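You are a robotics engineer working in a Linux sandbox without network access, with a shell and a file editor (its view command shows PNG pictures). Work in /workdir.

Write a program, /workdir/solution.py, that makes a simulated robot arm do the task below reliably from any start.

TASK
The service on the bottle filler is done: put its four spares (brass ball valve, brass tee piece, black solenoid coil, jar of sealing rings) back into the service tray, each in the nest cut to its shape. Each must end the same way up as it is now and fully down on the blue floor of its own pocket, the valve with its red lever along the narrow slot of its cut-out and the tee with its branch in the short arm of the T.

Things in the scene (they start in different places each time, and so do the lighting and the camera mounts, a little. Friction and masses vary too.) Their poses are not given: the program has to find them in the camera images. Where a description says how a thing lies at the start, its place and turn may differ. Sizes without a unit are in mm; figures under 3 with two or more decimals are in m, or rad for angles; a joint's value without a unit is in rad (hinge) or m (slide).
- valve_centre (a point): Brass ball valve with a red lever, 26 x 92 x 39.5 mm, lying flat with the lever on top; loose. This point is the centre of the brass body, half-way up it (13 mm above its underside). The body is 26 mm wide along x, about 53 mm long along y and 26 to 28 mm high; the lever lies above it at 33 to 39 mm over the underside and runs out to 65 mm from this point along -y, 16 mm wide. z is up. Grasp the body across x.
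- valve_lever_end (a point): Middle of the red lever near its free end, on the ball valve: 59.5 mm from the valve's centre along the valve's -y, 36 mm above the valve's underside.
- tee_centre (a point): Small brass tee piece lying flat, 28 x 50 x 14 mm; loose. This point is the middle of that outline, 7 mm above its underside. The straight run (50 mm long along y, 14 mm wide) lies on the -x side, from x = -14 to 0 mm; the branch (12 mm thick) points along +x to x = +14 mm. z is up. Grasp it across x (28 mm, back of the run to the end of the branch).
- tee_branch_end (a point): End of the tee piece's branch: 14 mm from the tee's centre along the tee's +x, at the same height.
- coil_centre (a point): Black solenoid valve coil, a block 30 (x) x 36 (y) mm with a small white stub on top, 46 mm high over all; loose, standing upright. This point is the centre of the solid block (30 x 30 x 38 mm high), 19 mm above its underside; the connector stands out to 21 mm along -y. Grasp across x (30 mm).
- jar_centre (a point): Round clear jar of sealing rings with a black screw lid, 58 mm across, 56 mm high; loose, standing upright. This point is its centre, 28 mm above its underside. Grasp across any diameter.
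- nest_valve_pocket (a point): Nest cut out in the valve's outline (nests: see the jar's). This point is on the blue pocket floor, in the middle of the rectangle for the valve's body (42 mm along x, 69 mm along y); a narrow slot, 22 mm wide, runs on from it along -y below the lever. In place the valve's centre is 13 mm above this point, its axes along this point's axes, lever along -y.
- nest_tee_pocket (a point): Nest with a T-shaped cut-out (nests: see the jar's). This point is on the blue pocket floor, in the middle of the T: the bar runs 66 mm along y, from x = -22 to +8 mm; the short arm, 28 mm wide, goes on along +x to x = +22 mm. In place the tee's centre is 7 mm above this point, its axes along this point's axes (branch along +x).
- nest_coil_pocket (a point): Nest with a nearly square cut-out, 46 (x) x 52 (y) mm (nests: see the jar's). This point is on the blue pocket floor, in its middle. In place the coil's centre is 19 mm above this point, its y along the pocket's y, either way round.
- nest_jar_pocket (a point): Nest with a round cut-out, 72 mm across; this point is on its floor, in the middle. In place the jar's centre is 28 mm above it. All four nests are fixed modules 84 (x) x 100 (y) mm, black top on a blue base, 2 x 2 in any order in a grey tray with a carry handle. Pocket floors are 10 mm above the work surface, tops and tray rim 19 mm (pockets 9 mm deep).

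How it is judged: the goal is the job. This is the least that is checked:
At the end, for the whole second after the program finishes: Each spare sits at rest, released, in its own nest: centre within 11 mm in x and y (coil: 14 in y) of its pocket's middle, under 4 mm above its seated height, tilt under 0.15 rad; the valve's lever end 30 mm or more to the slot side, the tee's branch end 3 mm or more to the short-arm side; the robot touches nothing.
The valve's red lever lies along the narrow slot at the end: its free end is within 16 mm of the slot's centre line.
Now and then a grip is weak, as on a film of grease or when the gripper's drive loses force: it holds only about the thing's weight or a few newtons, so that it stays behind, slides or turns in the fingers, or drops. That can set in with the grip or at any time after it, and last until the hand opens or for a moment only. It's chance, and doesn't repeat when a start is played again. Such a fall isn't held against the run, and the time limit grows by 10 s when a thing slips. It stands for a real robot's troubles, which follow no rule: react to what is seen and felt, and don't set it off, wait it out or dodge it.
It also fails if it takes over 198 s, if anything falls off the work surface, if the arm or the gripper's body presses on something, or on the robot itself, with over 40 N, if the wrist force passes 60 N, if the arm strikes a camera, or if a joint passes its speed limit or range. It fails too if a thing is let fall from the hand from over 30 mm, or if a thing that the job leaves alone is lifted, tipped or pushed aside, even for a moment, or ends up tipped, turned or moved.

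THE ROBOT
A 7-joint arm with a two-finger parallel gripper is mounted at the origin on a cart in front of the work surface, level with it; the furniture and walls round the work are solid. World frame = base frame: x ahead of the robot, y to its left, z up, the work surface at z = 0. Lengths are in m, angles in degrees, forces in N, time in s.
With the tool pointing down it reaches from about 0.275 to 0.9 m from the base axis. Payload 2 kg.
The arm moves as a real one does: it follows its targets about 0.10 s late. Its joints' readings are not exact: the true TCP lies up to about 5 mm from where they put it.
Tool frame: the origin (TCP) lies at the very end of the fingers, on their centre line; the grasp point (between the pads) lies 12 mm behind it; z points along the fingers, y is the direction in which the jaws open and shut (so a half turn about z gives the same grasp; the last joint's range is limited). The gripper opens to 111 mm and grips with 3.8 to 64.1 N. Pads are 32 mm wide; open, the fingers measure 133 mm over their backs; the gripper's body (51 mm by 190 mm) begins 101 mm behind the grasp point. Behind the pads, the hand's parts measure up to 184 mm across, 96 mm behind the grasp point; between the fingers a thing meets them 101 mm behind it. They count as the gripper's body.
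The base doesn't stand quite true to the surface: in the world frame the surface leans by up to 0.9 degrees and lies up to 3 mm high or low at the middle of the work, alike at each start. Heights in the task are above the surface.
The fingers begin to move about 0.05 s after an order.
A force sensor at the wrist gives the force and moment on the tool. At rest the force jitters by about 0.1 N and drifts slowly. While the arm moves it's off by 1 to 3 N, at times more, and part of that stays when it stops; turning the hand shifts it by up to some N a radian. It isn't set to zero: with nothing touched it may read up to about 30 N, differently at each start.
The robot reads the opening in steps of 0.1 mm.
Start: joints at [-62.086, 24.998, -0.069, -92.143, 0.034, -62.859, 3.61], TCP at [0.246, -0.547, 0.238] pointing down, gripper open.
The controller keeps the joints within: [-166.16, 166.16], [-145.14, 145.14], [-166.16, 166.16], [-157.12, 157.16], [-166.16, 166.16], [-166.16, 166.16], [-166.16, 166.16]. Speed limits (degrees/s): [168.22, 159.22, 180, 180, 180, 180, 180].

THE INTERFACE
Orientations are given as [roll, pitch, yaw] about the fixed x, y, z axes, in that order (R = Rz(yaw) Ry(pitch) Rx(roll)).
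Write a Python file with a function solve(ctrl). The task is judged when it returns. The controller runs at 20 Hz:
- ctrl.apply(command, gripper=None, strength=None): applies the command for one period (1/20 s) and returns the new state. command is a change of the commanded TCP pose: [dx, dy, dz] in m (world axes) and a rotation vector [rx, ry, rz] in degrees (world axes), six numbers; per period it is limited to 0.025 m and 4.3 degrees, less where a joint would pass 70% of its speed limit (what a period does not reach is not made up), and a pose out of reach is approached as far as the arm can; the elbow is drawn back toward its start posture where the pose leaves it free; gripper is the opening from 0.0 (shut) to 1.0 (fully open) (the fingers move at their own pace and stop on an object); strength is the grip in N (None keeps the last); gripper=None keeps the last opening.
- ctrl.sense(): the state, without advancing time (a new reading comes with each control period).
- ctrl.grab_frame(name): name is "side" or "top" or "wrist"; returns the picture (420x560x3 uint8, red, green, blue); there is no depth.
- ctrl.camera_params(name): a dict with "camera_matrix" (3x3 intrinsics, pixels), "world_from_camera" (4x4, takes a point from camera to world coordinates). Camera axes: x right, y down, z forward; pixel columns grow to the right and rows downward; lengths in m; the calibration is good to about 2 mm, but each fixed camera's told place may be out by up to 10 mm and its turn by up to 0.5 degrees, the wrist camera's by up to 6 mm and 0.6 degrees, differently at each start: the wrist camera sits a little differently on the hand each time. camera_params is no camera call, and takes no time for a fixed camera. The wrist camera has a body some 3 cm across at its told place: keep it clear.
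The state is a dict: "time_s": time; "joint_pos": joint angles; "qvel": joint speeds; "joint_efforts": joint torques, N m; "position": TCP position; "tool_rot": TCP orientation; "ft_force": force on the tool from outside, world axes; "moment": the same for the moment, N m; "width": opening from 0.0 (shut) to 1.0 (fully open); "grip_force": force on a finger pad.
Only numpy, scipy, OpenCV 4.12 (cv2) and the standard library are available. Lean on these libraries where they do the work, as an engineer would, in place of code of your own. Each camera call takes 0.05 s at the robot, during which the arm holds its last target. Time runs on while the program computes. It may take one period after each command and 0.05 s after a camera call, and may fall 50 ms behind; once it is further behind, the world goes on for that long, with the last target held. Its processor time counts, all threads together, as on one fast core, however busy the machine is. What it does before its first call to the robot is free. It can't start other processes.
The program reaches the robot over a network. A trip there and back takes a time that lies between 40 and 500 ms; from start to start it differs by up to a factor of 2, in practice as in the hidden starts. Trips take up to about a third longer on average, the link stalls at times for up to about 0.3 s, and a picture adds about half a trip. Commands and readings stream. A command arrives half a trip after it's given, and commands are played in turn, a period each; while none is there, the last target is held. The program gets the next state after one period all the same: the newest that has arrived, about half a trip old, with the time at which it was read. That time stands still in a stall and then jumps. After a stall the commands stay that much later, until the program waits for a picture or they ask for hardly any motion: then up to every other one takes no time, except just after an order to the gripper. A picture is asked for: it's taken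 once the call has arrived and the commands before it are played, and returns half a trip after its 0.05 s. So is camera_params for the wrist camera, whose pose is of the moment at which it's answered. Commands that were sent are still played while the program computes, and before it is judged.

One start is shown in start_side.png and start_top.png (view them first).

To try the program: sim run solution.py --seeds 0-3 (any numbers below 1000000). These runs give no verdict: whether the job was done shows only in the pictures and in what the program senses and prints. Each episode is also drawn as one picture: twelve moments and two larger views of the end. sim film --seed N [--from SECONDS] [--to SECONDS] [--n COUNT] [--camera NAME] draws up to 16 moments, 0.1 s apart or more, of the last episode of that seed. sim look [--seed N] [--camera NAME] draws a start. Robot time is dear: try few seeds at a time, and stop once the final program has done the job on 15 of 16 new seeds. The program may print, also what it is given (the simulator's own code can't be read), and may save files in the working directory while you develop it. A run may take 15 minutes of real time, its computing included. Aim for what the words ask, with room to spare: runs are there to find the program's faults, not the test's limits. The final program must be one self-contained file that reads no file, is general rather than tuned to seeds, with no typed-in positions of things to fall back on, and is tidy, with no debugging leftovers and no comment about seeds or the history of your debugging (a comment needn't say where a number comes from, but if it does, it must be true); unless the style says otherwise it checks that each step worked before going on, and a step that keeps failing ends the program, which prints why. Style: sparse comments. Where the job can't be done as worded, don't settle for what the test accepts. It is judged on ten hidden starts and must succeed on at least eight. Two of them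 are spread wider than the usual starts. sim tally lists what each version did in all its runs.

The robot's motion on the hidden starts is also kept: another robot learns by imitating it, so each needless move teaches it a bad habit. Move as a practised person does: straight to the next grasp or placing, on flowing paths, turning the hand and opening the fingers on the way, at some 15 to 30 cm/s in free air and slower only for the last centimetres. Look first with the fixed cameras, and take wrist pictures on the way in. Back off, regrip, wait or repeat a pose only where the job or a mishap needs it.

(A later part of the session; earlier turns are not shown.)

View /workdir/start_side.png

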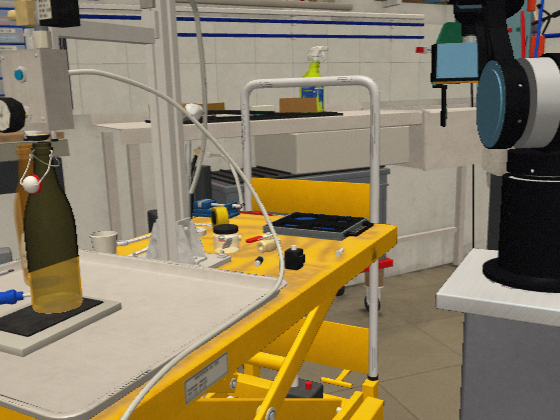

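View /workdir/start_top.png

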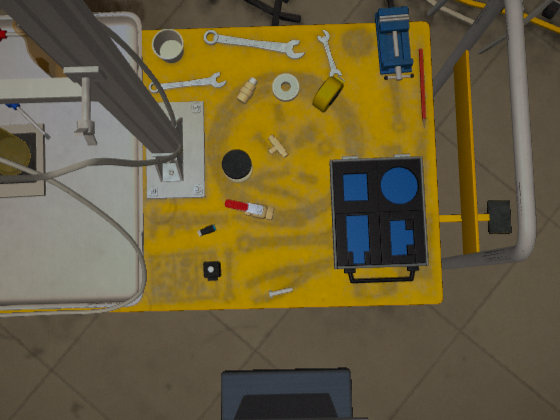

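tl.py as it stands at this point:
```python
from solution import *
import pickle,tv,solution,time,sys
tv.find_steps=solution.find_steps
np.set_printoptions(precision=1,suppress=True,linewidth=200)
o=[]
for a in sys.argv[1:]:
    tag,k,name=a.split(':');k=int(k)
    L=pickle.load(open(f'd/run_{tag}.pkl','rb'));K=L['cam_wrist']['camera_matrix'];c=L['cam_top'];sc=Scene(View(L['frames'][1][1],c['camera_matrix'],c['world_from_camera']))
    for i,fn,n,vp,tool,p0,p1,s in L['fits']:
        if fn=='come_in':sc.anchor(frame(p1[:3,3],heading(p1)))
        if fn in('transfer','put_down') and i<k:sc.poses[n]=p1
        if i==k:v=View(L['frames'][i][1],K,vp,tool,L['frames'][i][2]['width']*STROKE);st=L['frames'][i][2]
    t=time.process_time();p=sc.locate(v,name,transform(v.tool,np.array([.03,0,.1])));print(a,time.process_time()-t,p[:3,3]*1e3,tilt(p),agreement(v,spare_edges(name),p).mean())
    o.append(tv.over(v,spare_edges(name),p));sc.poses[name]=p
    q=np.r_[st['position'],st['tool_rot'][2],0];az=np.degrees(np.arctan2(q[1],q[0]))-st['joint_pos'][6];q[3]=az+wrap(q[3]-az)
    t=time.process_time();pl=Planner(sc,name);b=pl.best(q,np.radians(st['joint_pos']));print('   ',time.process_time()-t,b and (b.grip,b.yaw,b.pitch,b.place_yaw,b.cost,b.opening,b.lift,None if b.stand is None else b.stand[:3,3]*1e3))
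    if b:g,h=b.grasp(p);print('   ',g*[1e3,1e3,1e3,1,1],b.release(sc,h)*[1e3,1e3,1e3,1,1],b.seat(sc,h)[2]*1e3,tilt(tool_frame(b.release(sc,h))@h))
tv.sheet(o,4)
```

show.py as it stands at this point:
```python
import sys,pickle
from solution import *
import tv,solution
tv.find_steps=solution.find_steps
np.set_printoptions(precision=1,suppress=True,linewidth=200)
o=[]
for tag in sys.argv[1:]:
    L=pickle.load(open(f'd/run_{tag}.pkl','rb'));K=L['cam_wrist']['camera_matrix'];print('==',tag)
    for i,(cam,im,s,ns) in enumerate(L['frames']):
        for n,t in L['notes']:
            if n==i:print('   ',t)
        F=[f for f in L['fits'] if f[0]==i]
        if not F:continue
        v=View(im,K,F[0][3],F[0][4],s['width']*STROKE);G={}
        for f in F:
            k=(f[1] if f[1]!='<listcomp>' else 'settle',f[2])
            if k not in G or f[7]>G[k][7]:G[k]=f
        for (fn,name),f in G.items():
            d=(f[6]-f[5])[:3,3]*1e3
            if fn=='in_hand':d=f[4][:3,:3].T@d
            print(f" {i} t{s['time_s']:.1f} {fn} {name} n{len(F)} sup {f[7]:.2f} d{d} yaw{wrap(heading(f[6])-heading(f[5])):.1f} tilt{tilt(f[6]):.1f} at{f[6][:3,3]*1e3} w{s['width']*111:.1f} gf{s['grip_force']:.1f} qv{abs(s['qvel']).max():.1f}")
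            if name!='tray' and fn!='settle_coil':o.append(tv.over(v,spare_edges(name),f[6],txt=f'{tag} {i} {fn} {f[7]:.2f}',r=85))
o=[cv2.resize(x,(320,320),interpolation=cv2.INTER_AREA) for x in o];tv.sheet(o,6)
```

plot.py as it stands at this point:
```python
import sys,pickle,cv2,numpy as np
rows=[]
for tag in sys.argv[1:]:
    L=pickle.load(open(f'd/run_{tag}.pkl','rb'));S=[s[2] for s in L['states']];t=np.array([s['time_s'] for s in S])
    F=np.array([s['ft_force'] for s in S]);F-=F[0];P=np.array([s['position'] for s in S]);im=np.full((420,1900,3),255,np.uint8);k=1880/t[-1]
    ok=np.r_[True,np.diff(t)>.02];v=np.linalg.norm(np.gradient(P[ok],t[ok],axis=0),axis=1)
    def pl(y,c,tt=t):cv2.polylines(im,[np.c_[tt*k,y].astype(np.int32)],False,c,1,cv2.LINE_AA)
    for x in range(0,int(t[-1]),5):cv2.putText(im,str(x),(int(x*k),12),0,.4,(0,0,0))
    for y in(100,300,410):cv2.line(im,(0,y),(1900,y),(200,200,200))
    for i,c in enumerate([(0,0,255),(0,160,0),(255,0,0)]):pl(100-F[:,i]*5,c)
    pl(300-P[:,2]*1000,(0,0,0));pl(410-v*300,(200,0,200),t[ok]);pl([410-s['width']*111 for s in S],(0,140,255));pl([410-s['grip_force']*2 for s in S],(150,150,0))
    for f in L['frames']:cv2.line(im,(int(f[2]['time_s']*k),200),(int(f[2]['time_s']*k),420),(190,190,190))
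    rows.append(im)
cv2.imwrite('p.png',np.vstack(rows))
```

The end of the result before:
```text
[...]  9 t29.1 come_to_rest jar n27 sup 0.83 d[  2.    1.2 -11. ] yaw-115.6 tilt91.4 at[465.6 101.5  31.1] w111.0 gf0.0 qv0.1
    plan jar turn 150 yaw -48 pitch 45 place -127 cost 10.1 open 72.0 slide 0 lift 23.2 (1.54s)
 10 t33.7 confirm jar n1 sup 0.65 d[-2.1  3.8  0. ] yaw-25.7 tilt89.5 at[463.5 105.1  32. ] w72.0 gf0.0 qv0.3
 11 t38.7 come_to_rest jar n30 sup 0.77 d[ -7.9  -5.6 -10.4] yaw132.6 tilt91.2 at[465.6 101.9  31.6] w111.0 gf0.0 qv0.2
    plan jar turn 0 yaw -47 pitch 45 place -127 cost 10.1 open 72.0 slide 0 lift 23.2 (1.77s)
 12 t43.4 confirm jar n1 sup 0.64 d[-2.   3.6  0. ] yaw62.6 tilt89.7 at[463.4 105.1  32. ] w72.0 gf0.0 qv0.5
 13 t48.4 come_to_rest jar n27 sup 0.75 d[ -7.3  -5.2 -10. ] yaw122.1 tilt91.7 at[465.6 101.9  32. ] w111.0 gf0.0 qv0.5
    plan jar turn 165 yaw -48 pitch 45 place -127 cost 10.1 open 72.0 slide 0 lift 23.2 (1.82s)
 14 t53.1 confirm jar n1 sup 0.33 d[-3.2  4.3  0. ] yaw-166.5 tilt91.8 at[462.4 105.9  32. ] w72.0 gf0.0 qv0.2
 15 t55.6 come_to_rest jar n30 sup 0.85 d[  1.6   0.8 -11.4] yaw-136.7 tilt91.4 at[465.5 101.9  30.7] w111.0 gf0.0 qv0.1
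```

```bash
cd /workdir && python3 tl.py 386096:5:jar 386096:7:jar; python3 - <<'E'
import cProfile,pstats,sys
sys.argv=['tl.py','386096:5:jar']
cProfile.run(open('tl.py').read(),'prof')
pstats.Stats('prof').sort_stats('cumtime').print_stats('solution',22)
E
```

```text
386096:5:jar 0.5544187110000001 [464.4 101.6  33.7] 89.35858167271488 0.7735083833470717
    1.8125702789999996 (Grip(turn=0, width=0.057, centre=(0, 0), cost=0.0, extra=0.0, righting=False), np.float64(-46.51316231085218), np.float64(29.679290587456997), np.float64(-150.1961993116933), np.float64(33.28814486279003), 0.07200000000000001, np.float64(0.018497284445343577), None)
    [478.6  86.8  49.9 -46.5  29.7] [ 640.2 -216.6   44.7 -150.2  -50. ] 42.71133131236671 9.679290587457102
386096:7:jar 0.5522826970000008 [465.4 101.9  32. ] 89.99999999999999 0.7549940364506748
    1.872207113 (Grip(turn=0, width=0.057, centre=(0, 0), cost=0.0, extra=0.0, righting=False), np.float64(-47.60980785776405), np.float64(29.999999999999993), np.float64(-156.5460676903456), np.float64(37.723082966098445), 0.07200000000000001, np.float64(0.020569530315761333), None)
    [479.2  86.7  50.  -47.6  30. ] [ 642.9 -217.4   45.1 -156.5  -50. ] 43.08821655577072 9.999999999999975
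386096:5:jar 0.7590750270000002 [464.4 101.6  33.7] 89.35858167271488 0.7735083833470717
    2.494844095 (Grip(turn=0, width=0.057, centre=(0, 0), cost=0.0, extra=0.0, righting=False), np.float64(-46.51316231085218), np.float64(29.679290587456997), np.float64(-150.1961993116933), np.float64(33.28814486279003), 0.07200000000000001, np.float64(0.018497284445343577), None)
    [478.6  86.8  49.9 -46.5  29.7] [ 640.2 -216.6   44.7 -150.2  -50. ] 42.71133131236671 9.679290587457102
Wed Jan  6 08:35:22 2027    prof

         2743061 function calls (2726461 primitive calls) in 4.792 seconds

   Ordered by: cumulative time
   List reduced from 2718 to 112 due to restriction <'solution'>
   List reduced from 112 to 22 due to restriction <22>

   ncalls  tottime  percall  cumtime  percall filename:lineno(function)
        1    0.015    0.015    2.494    2.494 /workdir/solution.py:915(best)
      240    0.038    0.000    1.426    0.006 /workdir/solution.py:891(fit_fingers)
       54    0.031    0.001    0.831    0.015 /workdir/solution.py:331(fit)
        1    0.000    0.000    0.791    0.791 /workdir/solution.py:498(__init__)
        1    0.001    0.001    0.760    0.760 /workdir/solution.py:564(locate)
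        4    0.001    0.000    0.718    0.179 /workdir/solution.py:450(find_upright)
     6720    0.152    0.000    0.644    0.000 /workdir/solution.py:737(finger_points)
       35    0.051    0.001    0.629    0.018 /workdir/solution.py:364(search)
     2641    0.081    0.000    0.618    0.000 /workdir/solution.py:783(grasp)
    32459    0.421    0.000    0.591    0.000 /workdir/solution.py:26(frame)
        1    0.000    0.000    0.586    0.586 /workdir/solution.py:1(<module>)
        5    0.001    0.000    0.525    0.105 /workdir/solution.py:583(come_to_rest)
       20    0.045    0.002    0.488    0.024 /workdir/solution.py:715(path_risk)
       20    0.078    0.004    0.384    0.019 /workdir/solution.py:694(predict_joints)
     7545    0.028    0.000    0.359    0.000 /workdir/solution.py:556(gap)
      284    0.062    0.000    0.307    0.001 /workdir/solution.py:304(find_steps)
     7550    0.074    0.000    0.248    0.000 /workdir/solution.py:478(map_at)
      240    0.002    0.000    0.184    0.001 /workdir/solution.py:848(carry)
      720    0.034    0.000    0.177    0.000 /workdir/solution.py:754(cruise_height)
     9842    0.007    0.000    0.176    0.000 /workdir/solution.py:662(tool_frame)
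      291    0.019    0.000    0.172    0.001 /workdir/solution.py:274(edges)
      473    0.020    0.000    0.128    0.000 /workdir/solution.py:261(render)
```

```bash
cd /workdir && sed 's/^FAKE = {}/FAKE = {1:0.0015,3:0.007,5:-1}/' dev.py > inj.py && sim run inj.py --seeds 9-10 > out.txt 2>&1; cat out.txt; python3 show.py $(awk '/ log /{print $2}' out.txt) | cut -c1-140; python3 plot.py $(awk '/ log /{print $2}' out.txt)
```

```text
seed 9: ran (54.64 s, 0.98 s of it while the program computed)
  peaks (forces smoothed over 0.04 s; joint_speed as a share of its limit): {'wrist_N': 7.44, 'joint_speed': 0.48}
  printed:
    valve: weak grip, gripping again
    valve: in its nest
    tee: in its nest
    coil: in its nest
    jar: weak grip, gripping again
    jar: weak grip, gripping again
    jar: in its nest
    log 362700
seed 10: ran (58.4 s, 1.08 s of it while the program computed)
  peaks (forces smoothed over 0.04 s; joint_speed as a share of its limit): {'wrist_N': 31.39, 'joint_speed': 0.36}
  printed:
    jar: weak grip, gripping again
    jar: in its nest
    valve: weak grip, gripping again
    valve: in its nest
    tee: weak grip, gripping again
    tee: in its nest
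    coil: in its nest
    log 377553
seed 9 drawn, picture: /workdir/pics/film_18_9.png
seed 10 drawn, picture: /workdir/pics/film_18_10.png
2 run
== 362700
    plan valve turn 0 yaw -74 pitch 0 place 6 cost 4.0 open 41.0 slide 0 lift 0.0 (0.05s)
 2 t6.0 come_in tray n1 sup 1.00 d[-11.5  -4.9   1.1] yaw0.0 tilt0.8 at[ 600.6 -174.2    4.1] w111.0 gf0.0 qv0.5
    plan valve turn 0 yaw -74 pitch 0 place 6 cost 2.3 open 41.0 slide 0 lift 0.0 (0.04s)
 3 t8.1 confirm valve n1 sup 0.94 d[ 0.2 -0.5  0. ] yaw-0.2 tilt0.0 at[491.4   2.3   3.2] w41.0 gf0.0 qv0.4
 4 t15.0 in_hand valve n2 sup 0.85 d[-1.1 -0.4  0.7] yaw-0.0 tilt0.1 at[ 565.3 -219.4   45.3] w25.5 gf20.0 qv0.5
 4 t15.0 refine_tray tray n2 sup 0.98 d[-1.4  2.  -2.2] yaw0.2 tilt0.8 at[ 599.2 -172.1    1.8] w25.5 gf20.0 qv0.5
 5 t17.2 put_down valve n1 sup 0.84 d[0.1 0.2 0. ] yaw-0.8 tilt0.0 at[ 565.5 -218.9   13.4] w40.0 gf0.0 qv0.1
    plan tee turn 0 yaw -16 pitch 0 place 6 cost 5.1 open 43.0 slide 0 lift 0.0 (0.08s)
 6 t20.7 confirm tee n1 sup 0.99 d[ 0.9 -2.7  0. ] yaw-0.3 tilt0.0 at[477.8 214.    3.9] w43.0 gf0.0 qv0.2
 7 t27.1 in_hand tee n2 sup 0.98 d[-0.4 -0.  -2.1] yaw0.0 tilt1.4 at[ 653.3 -208.4   46.7] w27.6 gf17.6 qv0.0
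 7 t27.1 refine_tray tray n2 sup 0.98 d[-0.6 -0.7 -0.9] yaw-0.1 tilt0.8 at[ 599.3 -173.8    3.1] w27.6 gf17.6 qv0.0
 8 t29.1 put_down tee n1 sup 0.98 d[ 0.5 -4.6  0. ] yaw-5.4 tilt0.0 at[ 654.1 -213.    14.7] w42.0 gf0.0 qv0.2
    plan coil turn 0 yaw -67 pitch 0 place 6 cost 2.8 open 45.0 slide 0 lift 0.0 (0.04s)
 9 t31.8 confirm coil n1 sup 0.97 d[-1.4 -2.5  0. ] yaw-0.1 tilt0.0 at[700.5  -0.6   6.2] w44.9 gf0.0 qv0.1
 10 t36.3 in_hand coil n2 sup 0.90 d[  0.    0.5 -12.2] yaw-0.0 tilt3.9 at[ 545.7 -136.9   56. ] w29.9 gf19.9 qv0.1
 10 t36.3 refine_tray tray n2 sup 0.96 d[ 0.1  0.7 -2. ] yaw0.2 tilt0.8 at[ 599.7 -172.8    2. ] w29.9 gf19.9 qv0.1
 11 t38.5 put_down coil n1 sup 0.98 d[1.4 0.3 0. ] yaw0.1 tilt0.0 at[ 546.8 -136.4   13.5] w43.9 gf0.0 qv0.3
    plan jar turn 105 yaw 15 pitch 0 place -9 cost 2.0 open 72.0 slide 0 lift 0.0 (0.06s)
 12 t41.1 confirm jar n1 sup 0.99 d[-0.7 -2.3  0. ] yaw0.0 tilt0.0 at[573.1  75.4   4.7] w72.0 gf0.0 qv0.5
 13 t49.8 in_hand jar n2 sup 0.89 d[ 0.3 -0.2  0.1] yaw0.0 tilt0.3 at[ 645.4 -125.7   45.1] w56.4 gf20.0 qv0.3
 13 t49.8 refine_tray tray n2 sup 0.94 d[ 0.5 -1.4  1. ] yaw0.0 tilt0.8 at[ 600.1 -174.5    5. ] w56.4 gf20.0 qv0.3
 14 t51.9 put_down jar n1 sup 0.87 d[-0.7 -0.5  0. ] yaw1.7 tilt0.0 at[ 644.4 -127.2   14.9] w71.0 gf0.0 qv0.1
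== 377553
    plan jar turn 75 yaw -15 pitch 0 place -23 cost 4.6 open 72.0 slide 0 lift 0.0 (0.09s)
 2 t6.3 come_in tray n1 sup 1.00 d[-1.4 -6.6  1.1] yaw0.0 tilt0.6 at[ 581.9 -193.8    4.1] w111.0 gf0.0 qv0.5
    plan jar turn 60 yaw -30 pitch 0 place -38 cost 2.9 open 72.0 slide 0 lift 0.0 (0.06s)
 3 t8.7 confirm jar n1 sup 1.00 d[0.3 0.7 0. ] yaw0.0 tilt0.0 at[451.9  89.9   3.4] w72.0 gf0.0 qv0.2
 4 t16.8 in_hand jar n2 sup 1.00 d[-0.  -0.1 -0.3] yaw-0.0 tilt0.3 at[ 625.5 -242.7   45. ] w56.4 gf20.0 qv0.1
 4 t16.8 refine_tray tray n2 sup 0.91 d[-0.5 -0.4 -0.3] yaw-0.0 tilt0.8 at[ 581.4 -194.2    3.7] w56.4 gf20.0 qv0.1
 5 t19.1 put_down jar n1 sup 0.95 d[-0.1 -0.5  0. ] yaw-0.2 tilt0.0 at[ 624.9 -243.2   14.5] w71.0 gf0.0 qv0.2
    plan valve turn 0 yaw 38 pitch 0 place -8 cost 2.2 open 41.0 slide 0 lift 0.0 (0.05s)
 6 t22.2 confirm valve n1 sup 0.93 d[0.1 0.1 0. ] yaw0.5 tilt0.0 at[597.8 -24.5   4.9] w41.0 gf0.0 qv0.1
 7 t29.1 in_hand valve n2 sup 0.87 d[-0.8 -0.5  0.7] yaw-0.0 tilt0.4 at[ 548.4 -146.1   45.2] w25.5 gf19.9 qv0.3
 7 t29.1 refine_tray tray n2 sup 0.99 d[-0.3  0.4 -0.5] yaw0.1 tilt0.8 at[ 581.3 -193.6    3.5] w25.5 gf19.9 qv0.3
 8 t31.3 put_down valve n1 sup 0.89 d[-1.2 -0.6  0. ] yaw-0.7 tilt0.0 at[ 547.5 -147.2   13.8] w40.0 gf0.0 qv0.0
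    plan tee turn 0 yaw 158 pitch 0 place -8 cost 5.9 open 43.0 slide 0 lift 0.0 (0.05s)
 9 t35.3 confirm tee n1 sup 0.98 d[ 0.6 -0.4  0. ] yaw0.0 tilt0.0 at[548.9  51.4   4.6] w43.0 gf0.0 qv0.3
 10 t43.0 in_hand tee n2 sup 0.98 d[-0.6  0.2 -0.4] yaw0.0 tilt1.3 at[ 637.3 -158.5   46.6] w27.6 gf20.0 qv0.1
 10 t43.0 refine_tray tray n2 sup 0.96 d[ 0.2 -0.4  0.6] yaw0.0 tilt0.8 at[ 581.7 -194.2    4.7] w27.6 gf20.0 qv0.1
 11 t45.1 put_down tee n1 sup 0.91 d[-1.1 -2.3  0. ] yaw4.2 tilt0.0 at[ 636.2 -160.5   15. ] w42.0 gf0.0 qv0.0
    plan coil turn 0 yaw 39 pitch -10 place -8 cost 4.0 open 45.0 slide 0 lift 0.0 (0.05s)
 12 t47.7 confirm coil n1 sup 0.94 d[-0.5 -2.1  0. ] yaw0.4 tilt0.0 at[653.9  77.2   6.2] w44.9 gf0.0 qv0.3
 13 t53.4 in_hand coil n2 sup 0.98 d[ 0.7 -0.2  0.8] yaw-0.0 tilt0.5 at[ 527.2 -228.7   43. ] w29.9 gf20.0 qv0.1
 13 t53.4 refine_tray tray n2 sup 0.94 d[0.3 0.1 0.5] yaw0.0 tilt0.8 at[ 581.9 -193.9    4.5] w29.9 gf20.0 qv0.1
 14 t55.6 put_down coil n1 sup 0.97 d[ 0.  -0.9  0. ] yaw0.4 tilt0.0 at[ 526.2 -229.3   13.1] w43.9 gf0.0 qv0.1
```

View /workdir/p.png

View /workdir/pics/film_18_10.png

```bash
cd /workdir && python3 gf.py 362700 377553
```

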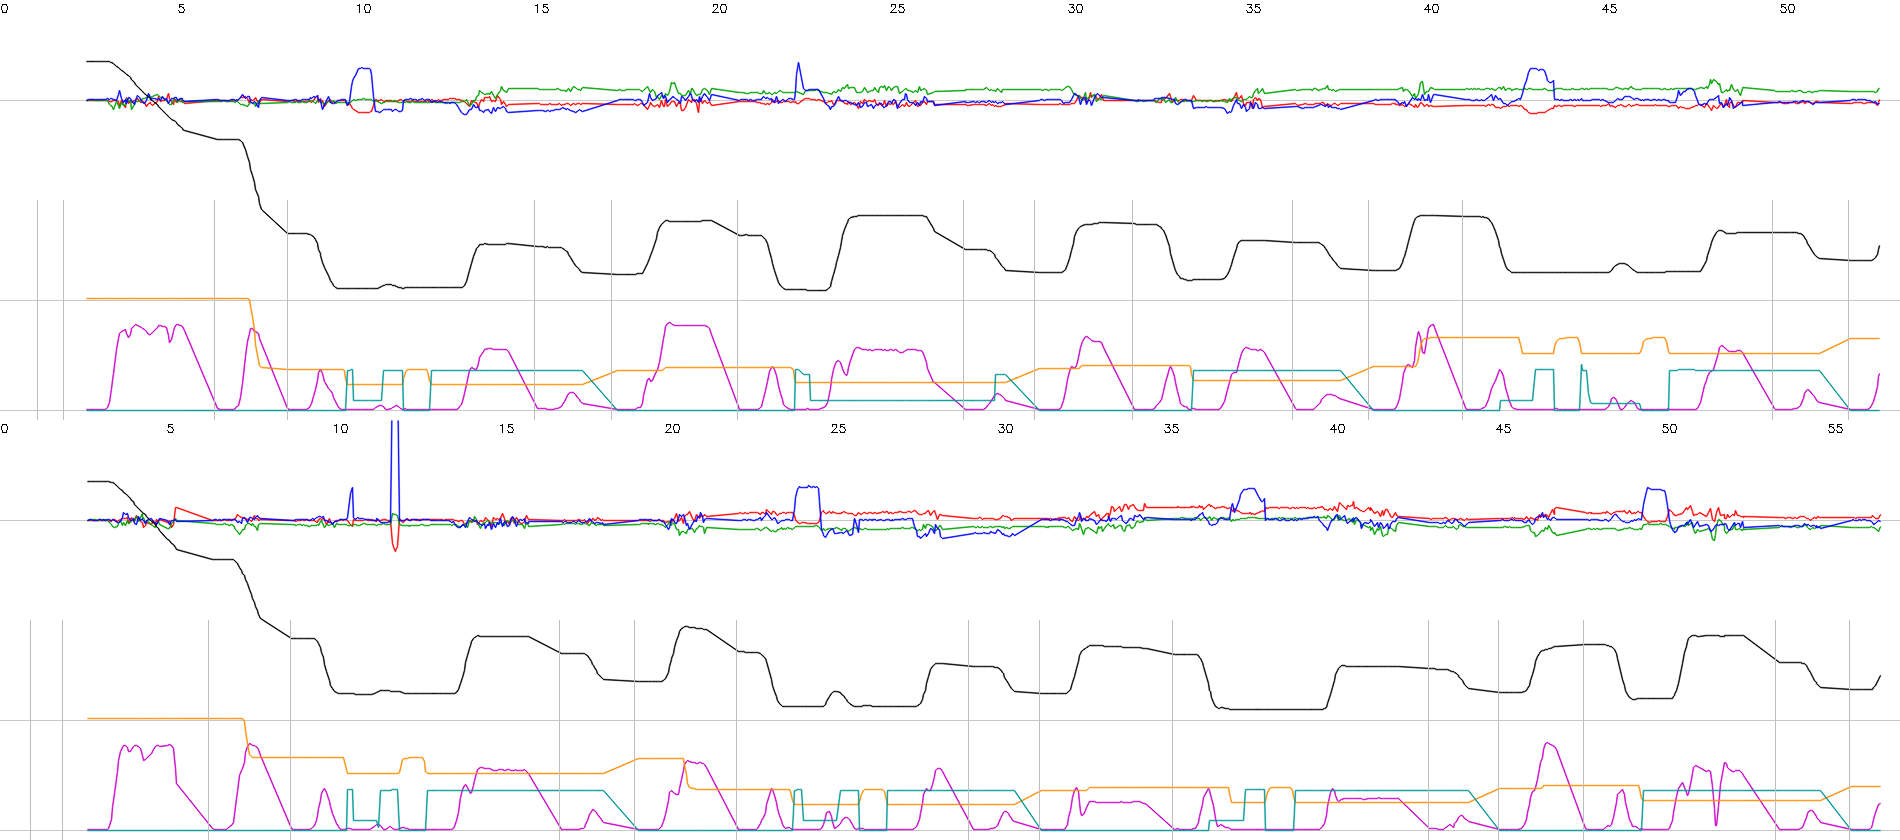

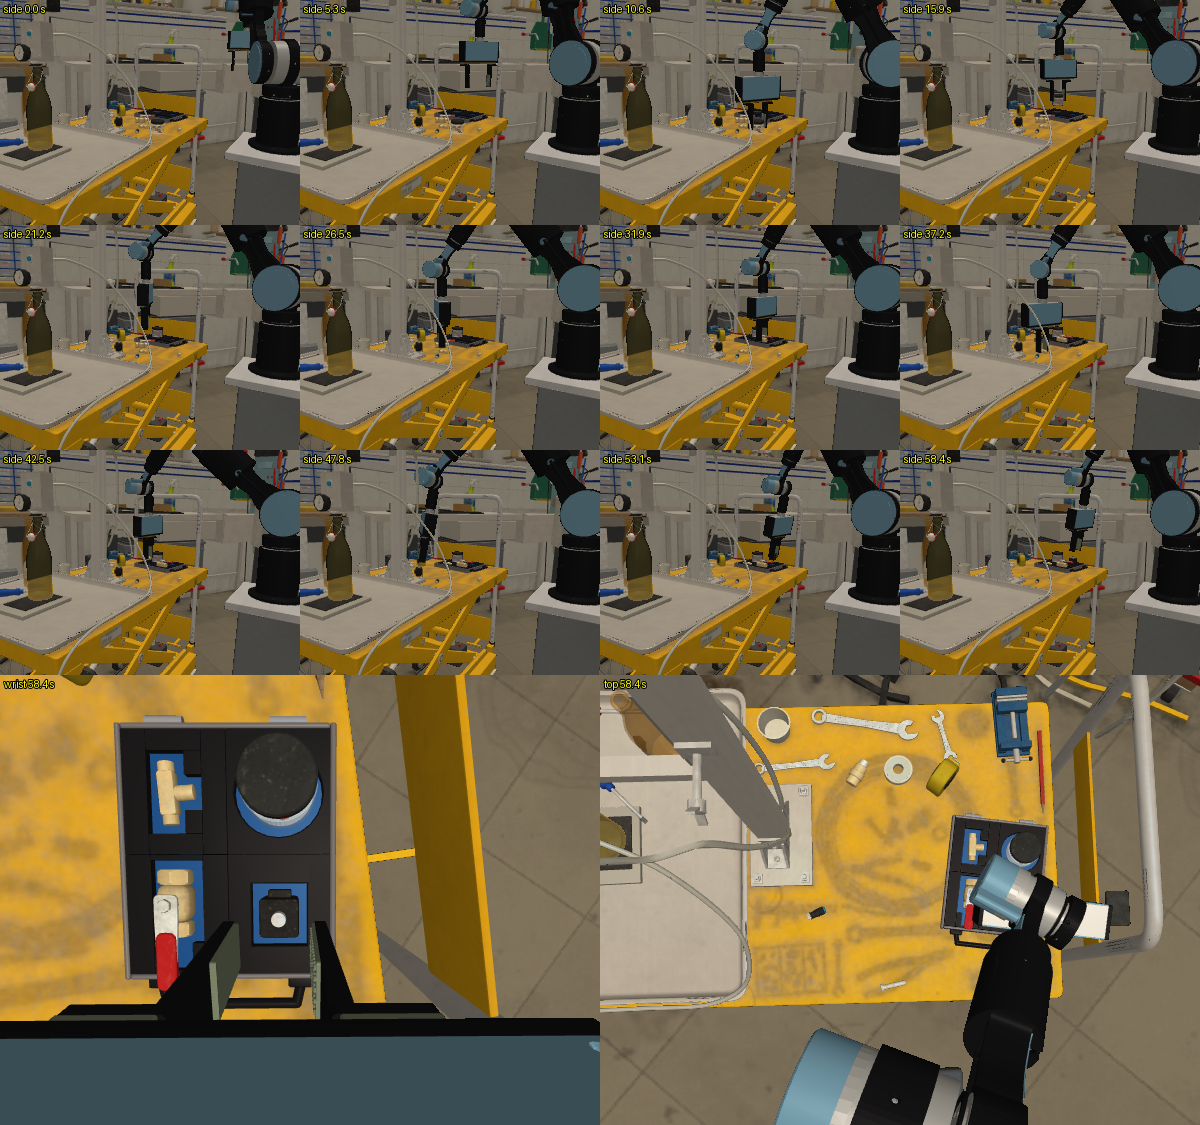

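```text
d/run_362700.pkl
  t9.1 w25.7  gf at move start 20.0, min 5.0 max 20.0 start idx 15
     g 0 0 0 0 0 0 0 0 0 0 0 0 0 20 20 20 20 5 5 5 5 5 5 5 5 5 5 5 5 5 5 5 5
     w 41 41 41 41 41 41 41 41 41 41 41 40 31 26 26 26 26 26 26 26 26 26 26 26 26 26 26 26 26 26 26 26 26
     z 37 32 24 20 17 15 13 12 11 11 11 11 11 11 11 11 11 11 11 11 11 11 11 11 11 11 11 11 11 12 12 13 14
  t11.5 w25.5  gf at move start 20.0, min 20.0 max 20.0 start idx 16
  t21.8 w27.6  gf at move start 17.9, min 5.0 max 17.9 start idx 16
     g 0 0 0 0 0 0 0 0 0 0 0 0 20 20 20 20 18 18 18 18 5 5 5 5 5 5 5 5 5 5 5 5 5 5 5 5 5 5 5 5 5 5 5 5 5 5 5 5 5 5 5 5 5 5 5 5 5 5 5 5 5 5 5 5 5 5 5 5 5 5
     w 43 43 43 43 43 43 43 43 43 43 41 31 28 28 28 28 28 28 28 28 28 28 28 28 28 28 28 28 28 28 28 28 28 28 28 28 28 28 28 28 28 28 28 28 28 28 28 28 28 28 28 28 28 28 28 28 28 28 28 28 28 28 28 28 28 28 28 28 28 28
     z 30 24 18 15 12 11 11 10 10 10 10 10 10 10 10 10 10 10 10 10 10 10 10 10 10 10 10 10 10 10 11 14 18 25 33 38 45 53 64 71 75 75 77 81 83 84 84 84 84 84 84 84 84 84 84 84 84 84 84 84 84 84 84 84 84 84 84 84 84 84
  t32.9 w29.9  gf at move start 19.9, min 19.9 max 19.9 start idx 16
  t42.1 w56.7  gf at move start 5.0, min 5.0 max 5.0 start idx 14
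     g 5 5 5 5 5 5 5 5 5 5 5 5 5 5 5 5 5 5 5
     w 72 72 72 72 72 72 72 72 72 72 72 66 57 57 57 57 57 57 57
     z 52 46 40 34 31 29 28 28 28 28 28 27 27 27 27 27 27 27 27
  t43.8 w56.8  gf at move start 20.0, min 3.4 max 20.0 start idx 14
     g 0 0 0 0 0 0 0 0 0 0 0 0 23 20 20 20 20 8 4 3 3 3 3 3 3 3 3 3 3 3 3 3 3 3 3
     w 71 71 72 72 72 72 72 72 72 72 72 67 57 57 57 57 57 57 57 57 57 57 57 57 57 57 57 57 57 57 57 57 57 56 56
     z 27 27 27 27 27 27 27 27 27 27 27 27 27 27 27 27 27 27 27 27 27 27 27 27 27 27 27 28 28 30 32 34 36 36 36
  t46.3 w56.4  gf at move start 20.0, min 20.0 max 20.0 start idx 15
d/run_377553.pkl
  t9.8 w56.7  gf at move start 20.0, min 5.0 max 20.0 start idx 15
     g 0 0 0 0 0 0 0 0 0 0 0 0 0 20 20 20 20 5 5 5 5 5 5 5 5 5 5 5 5 5 5 5 5
     w 72 72 72 72 72 72 72 72 72 72 72 69 60 57 57 57 57 57 57 57 57 57 57 57 57 57 57 57 57 57 57 57 57
     z 55 49 39 35 31 29 27 27 26 26 26 26 26 26 26 26 26 26 26 26 26 26 26 26 26 26 26 26 26 26 27 28 28
  t12.2 w56.4  gf at move start 20.0, min 20.0 max 20.0 start idx 16
  t23.2 w25.7  gf at move start 20.0, min 5.0 max 20.0 start idx 16
     g 0 0 0 0 0 0 0 0 0 0 0 0 0 0 20 20 20 20 20 20 5 5 5 5 5 5 5 5 5 5 5 5 5 5 5 5 5 5 5 5 5
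     w 41 41 41 41 41 41 41 41 41 41 41 41 39 29 26 26 26 26 26 26 26 26 26 26 26 26 26 26 26 26 26 26 26 26 26 26 26 26 26 26 26
     z 40 35 28 23 20 17 15 14 13 13 13 13 13 13 13 13 13 13 13 13 13 13 13 13 13 13 13 13 13 13 14 14 14 15 18 24 27 28 28 29 29
  t26.0 w25.5  gf at move start 20.0, min 19.9 max 20.0 start idx 17
  t36.4 w27.6  gf at move start 5.0, min 5.0 max 5.0 start idx 17
     g 5 5 5 5 5 5 5 5 5 5 5 5 5 5 5 5 5 5 5 5 5 5
     w 43 43 43 43 43 43 43 43 43 43 43 43 43 37 28 28 28 28 28 28 28 28
     z 29 28 22 18 13 12 12 12 12 12 12 11 11 11 11 11 11 11 11 11 11 11
  t38.3 w27.6  gf at move start 20.0, min 20.0 max 20.0 start idx 16
  t48.6 w29.9  gf at move start 20.0, min 20.0 max 20.0 start idx 17
```

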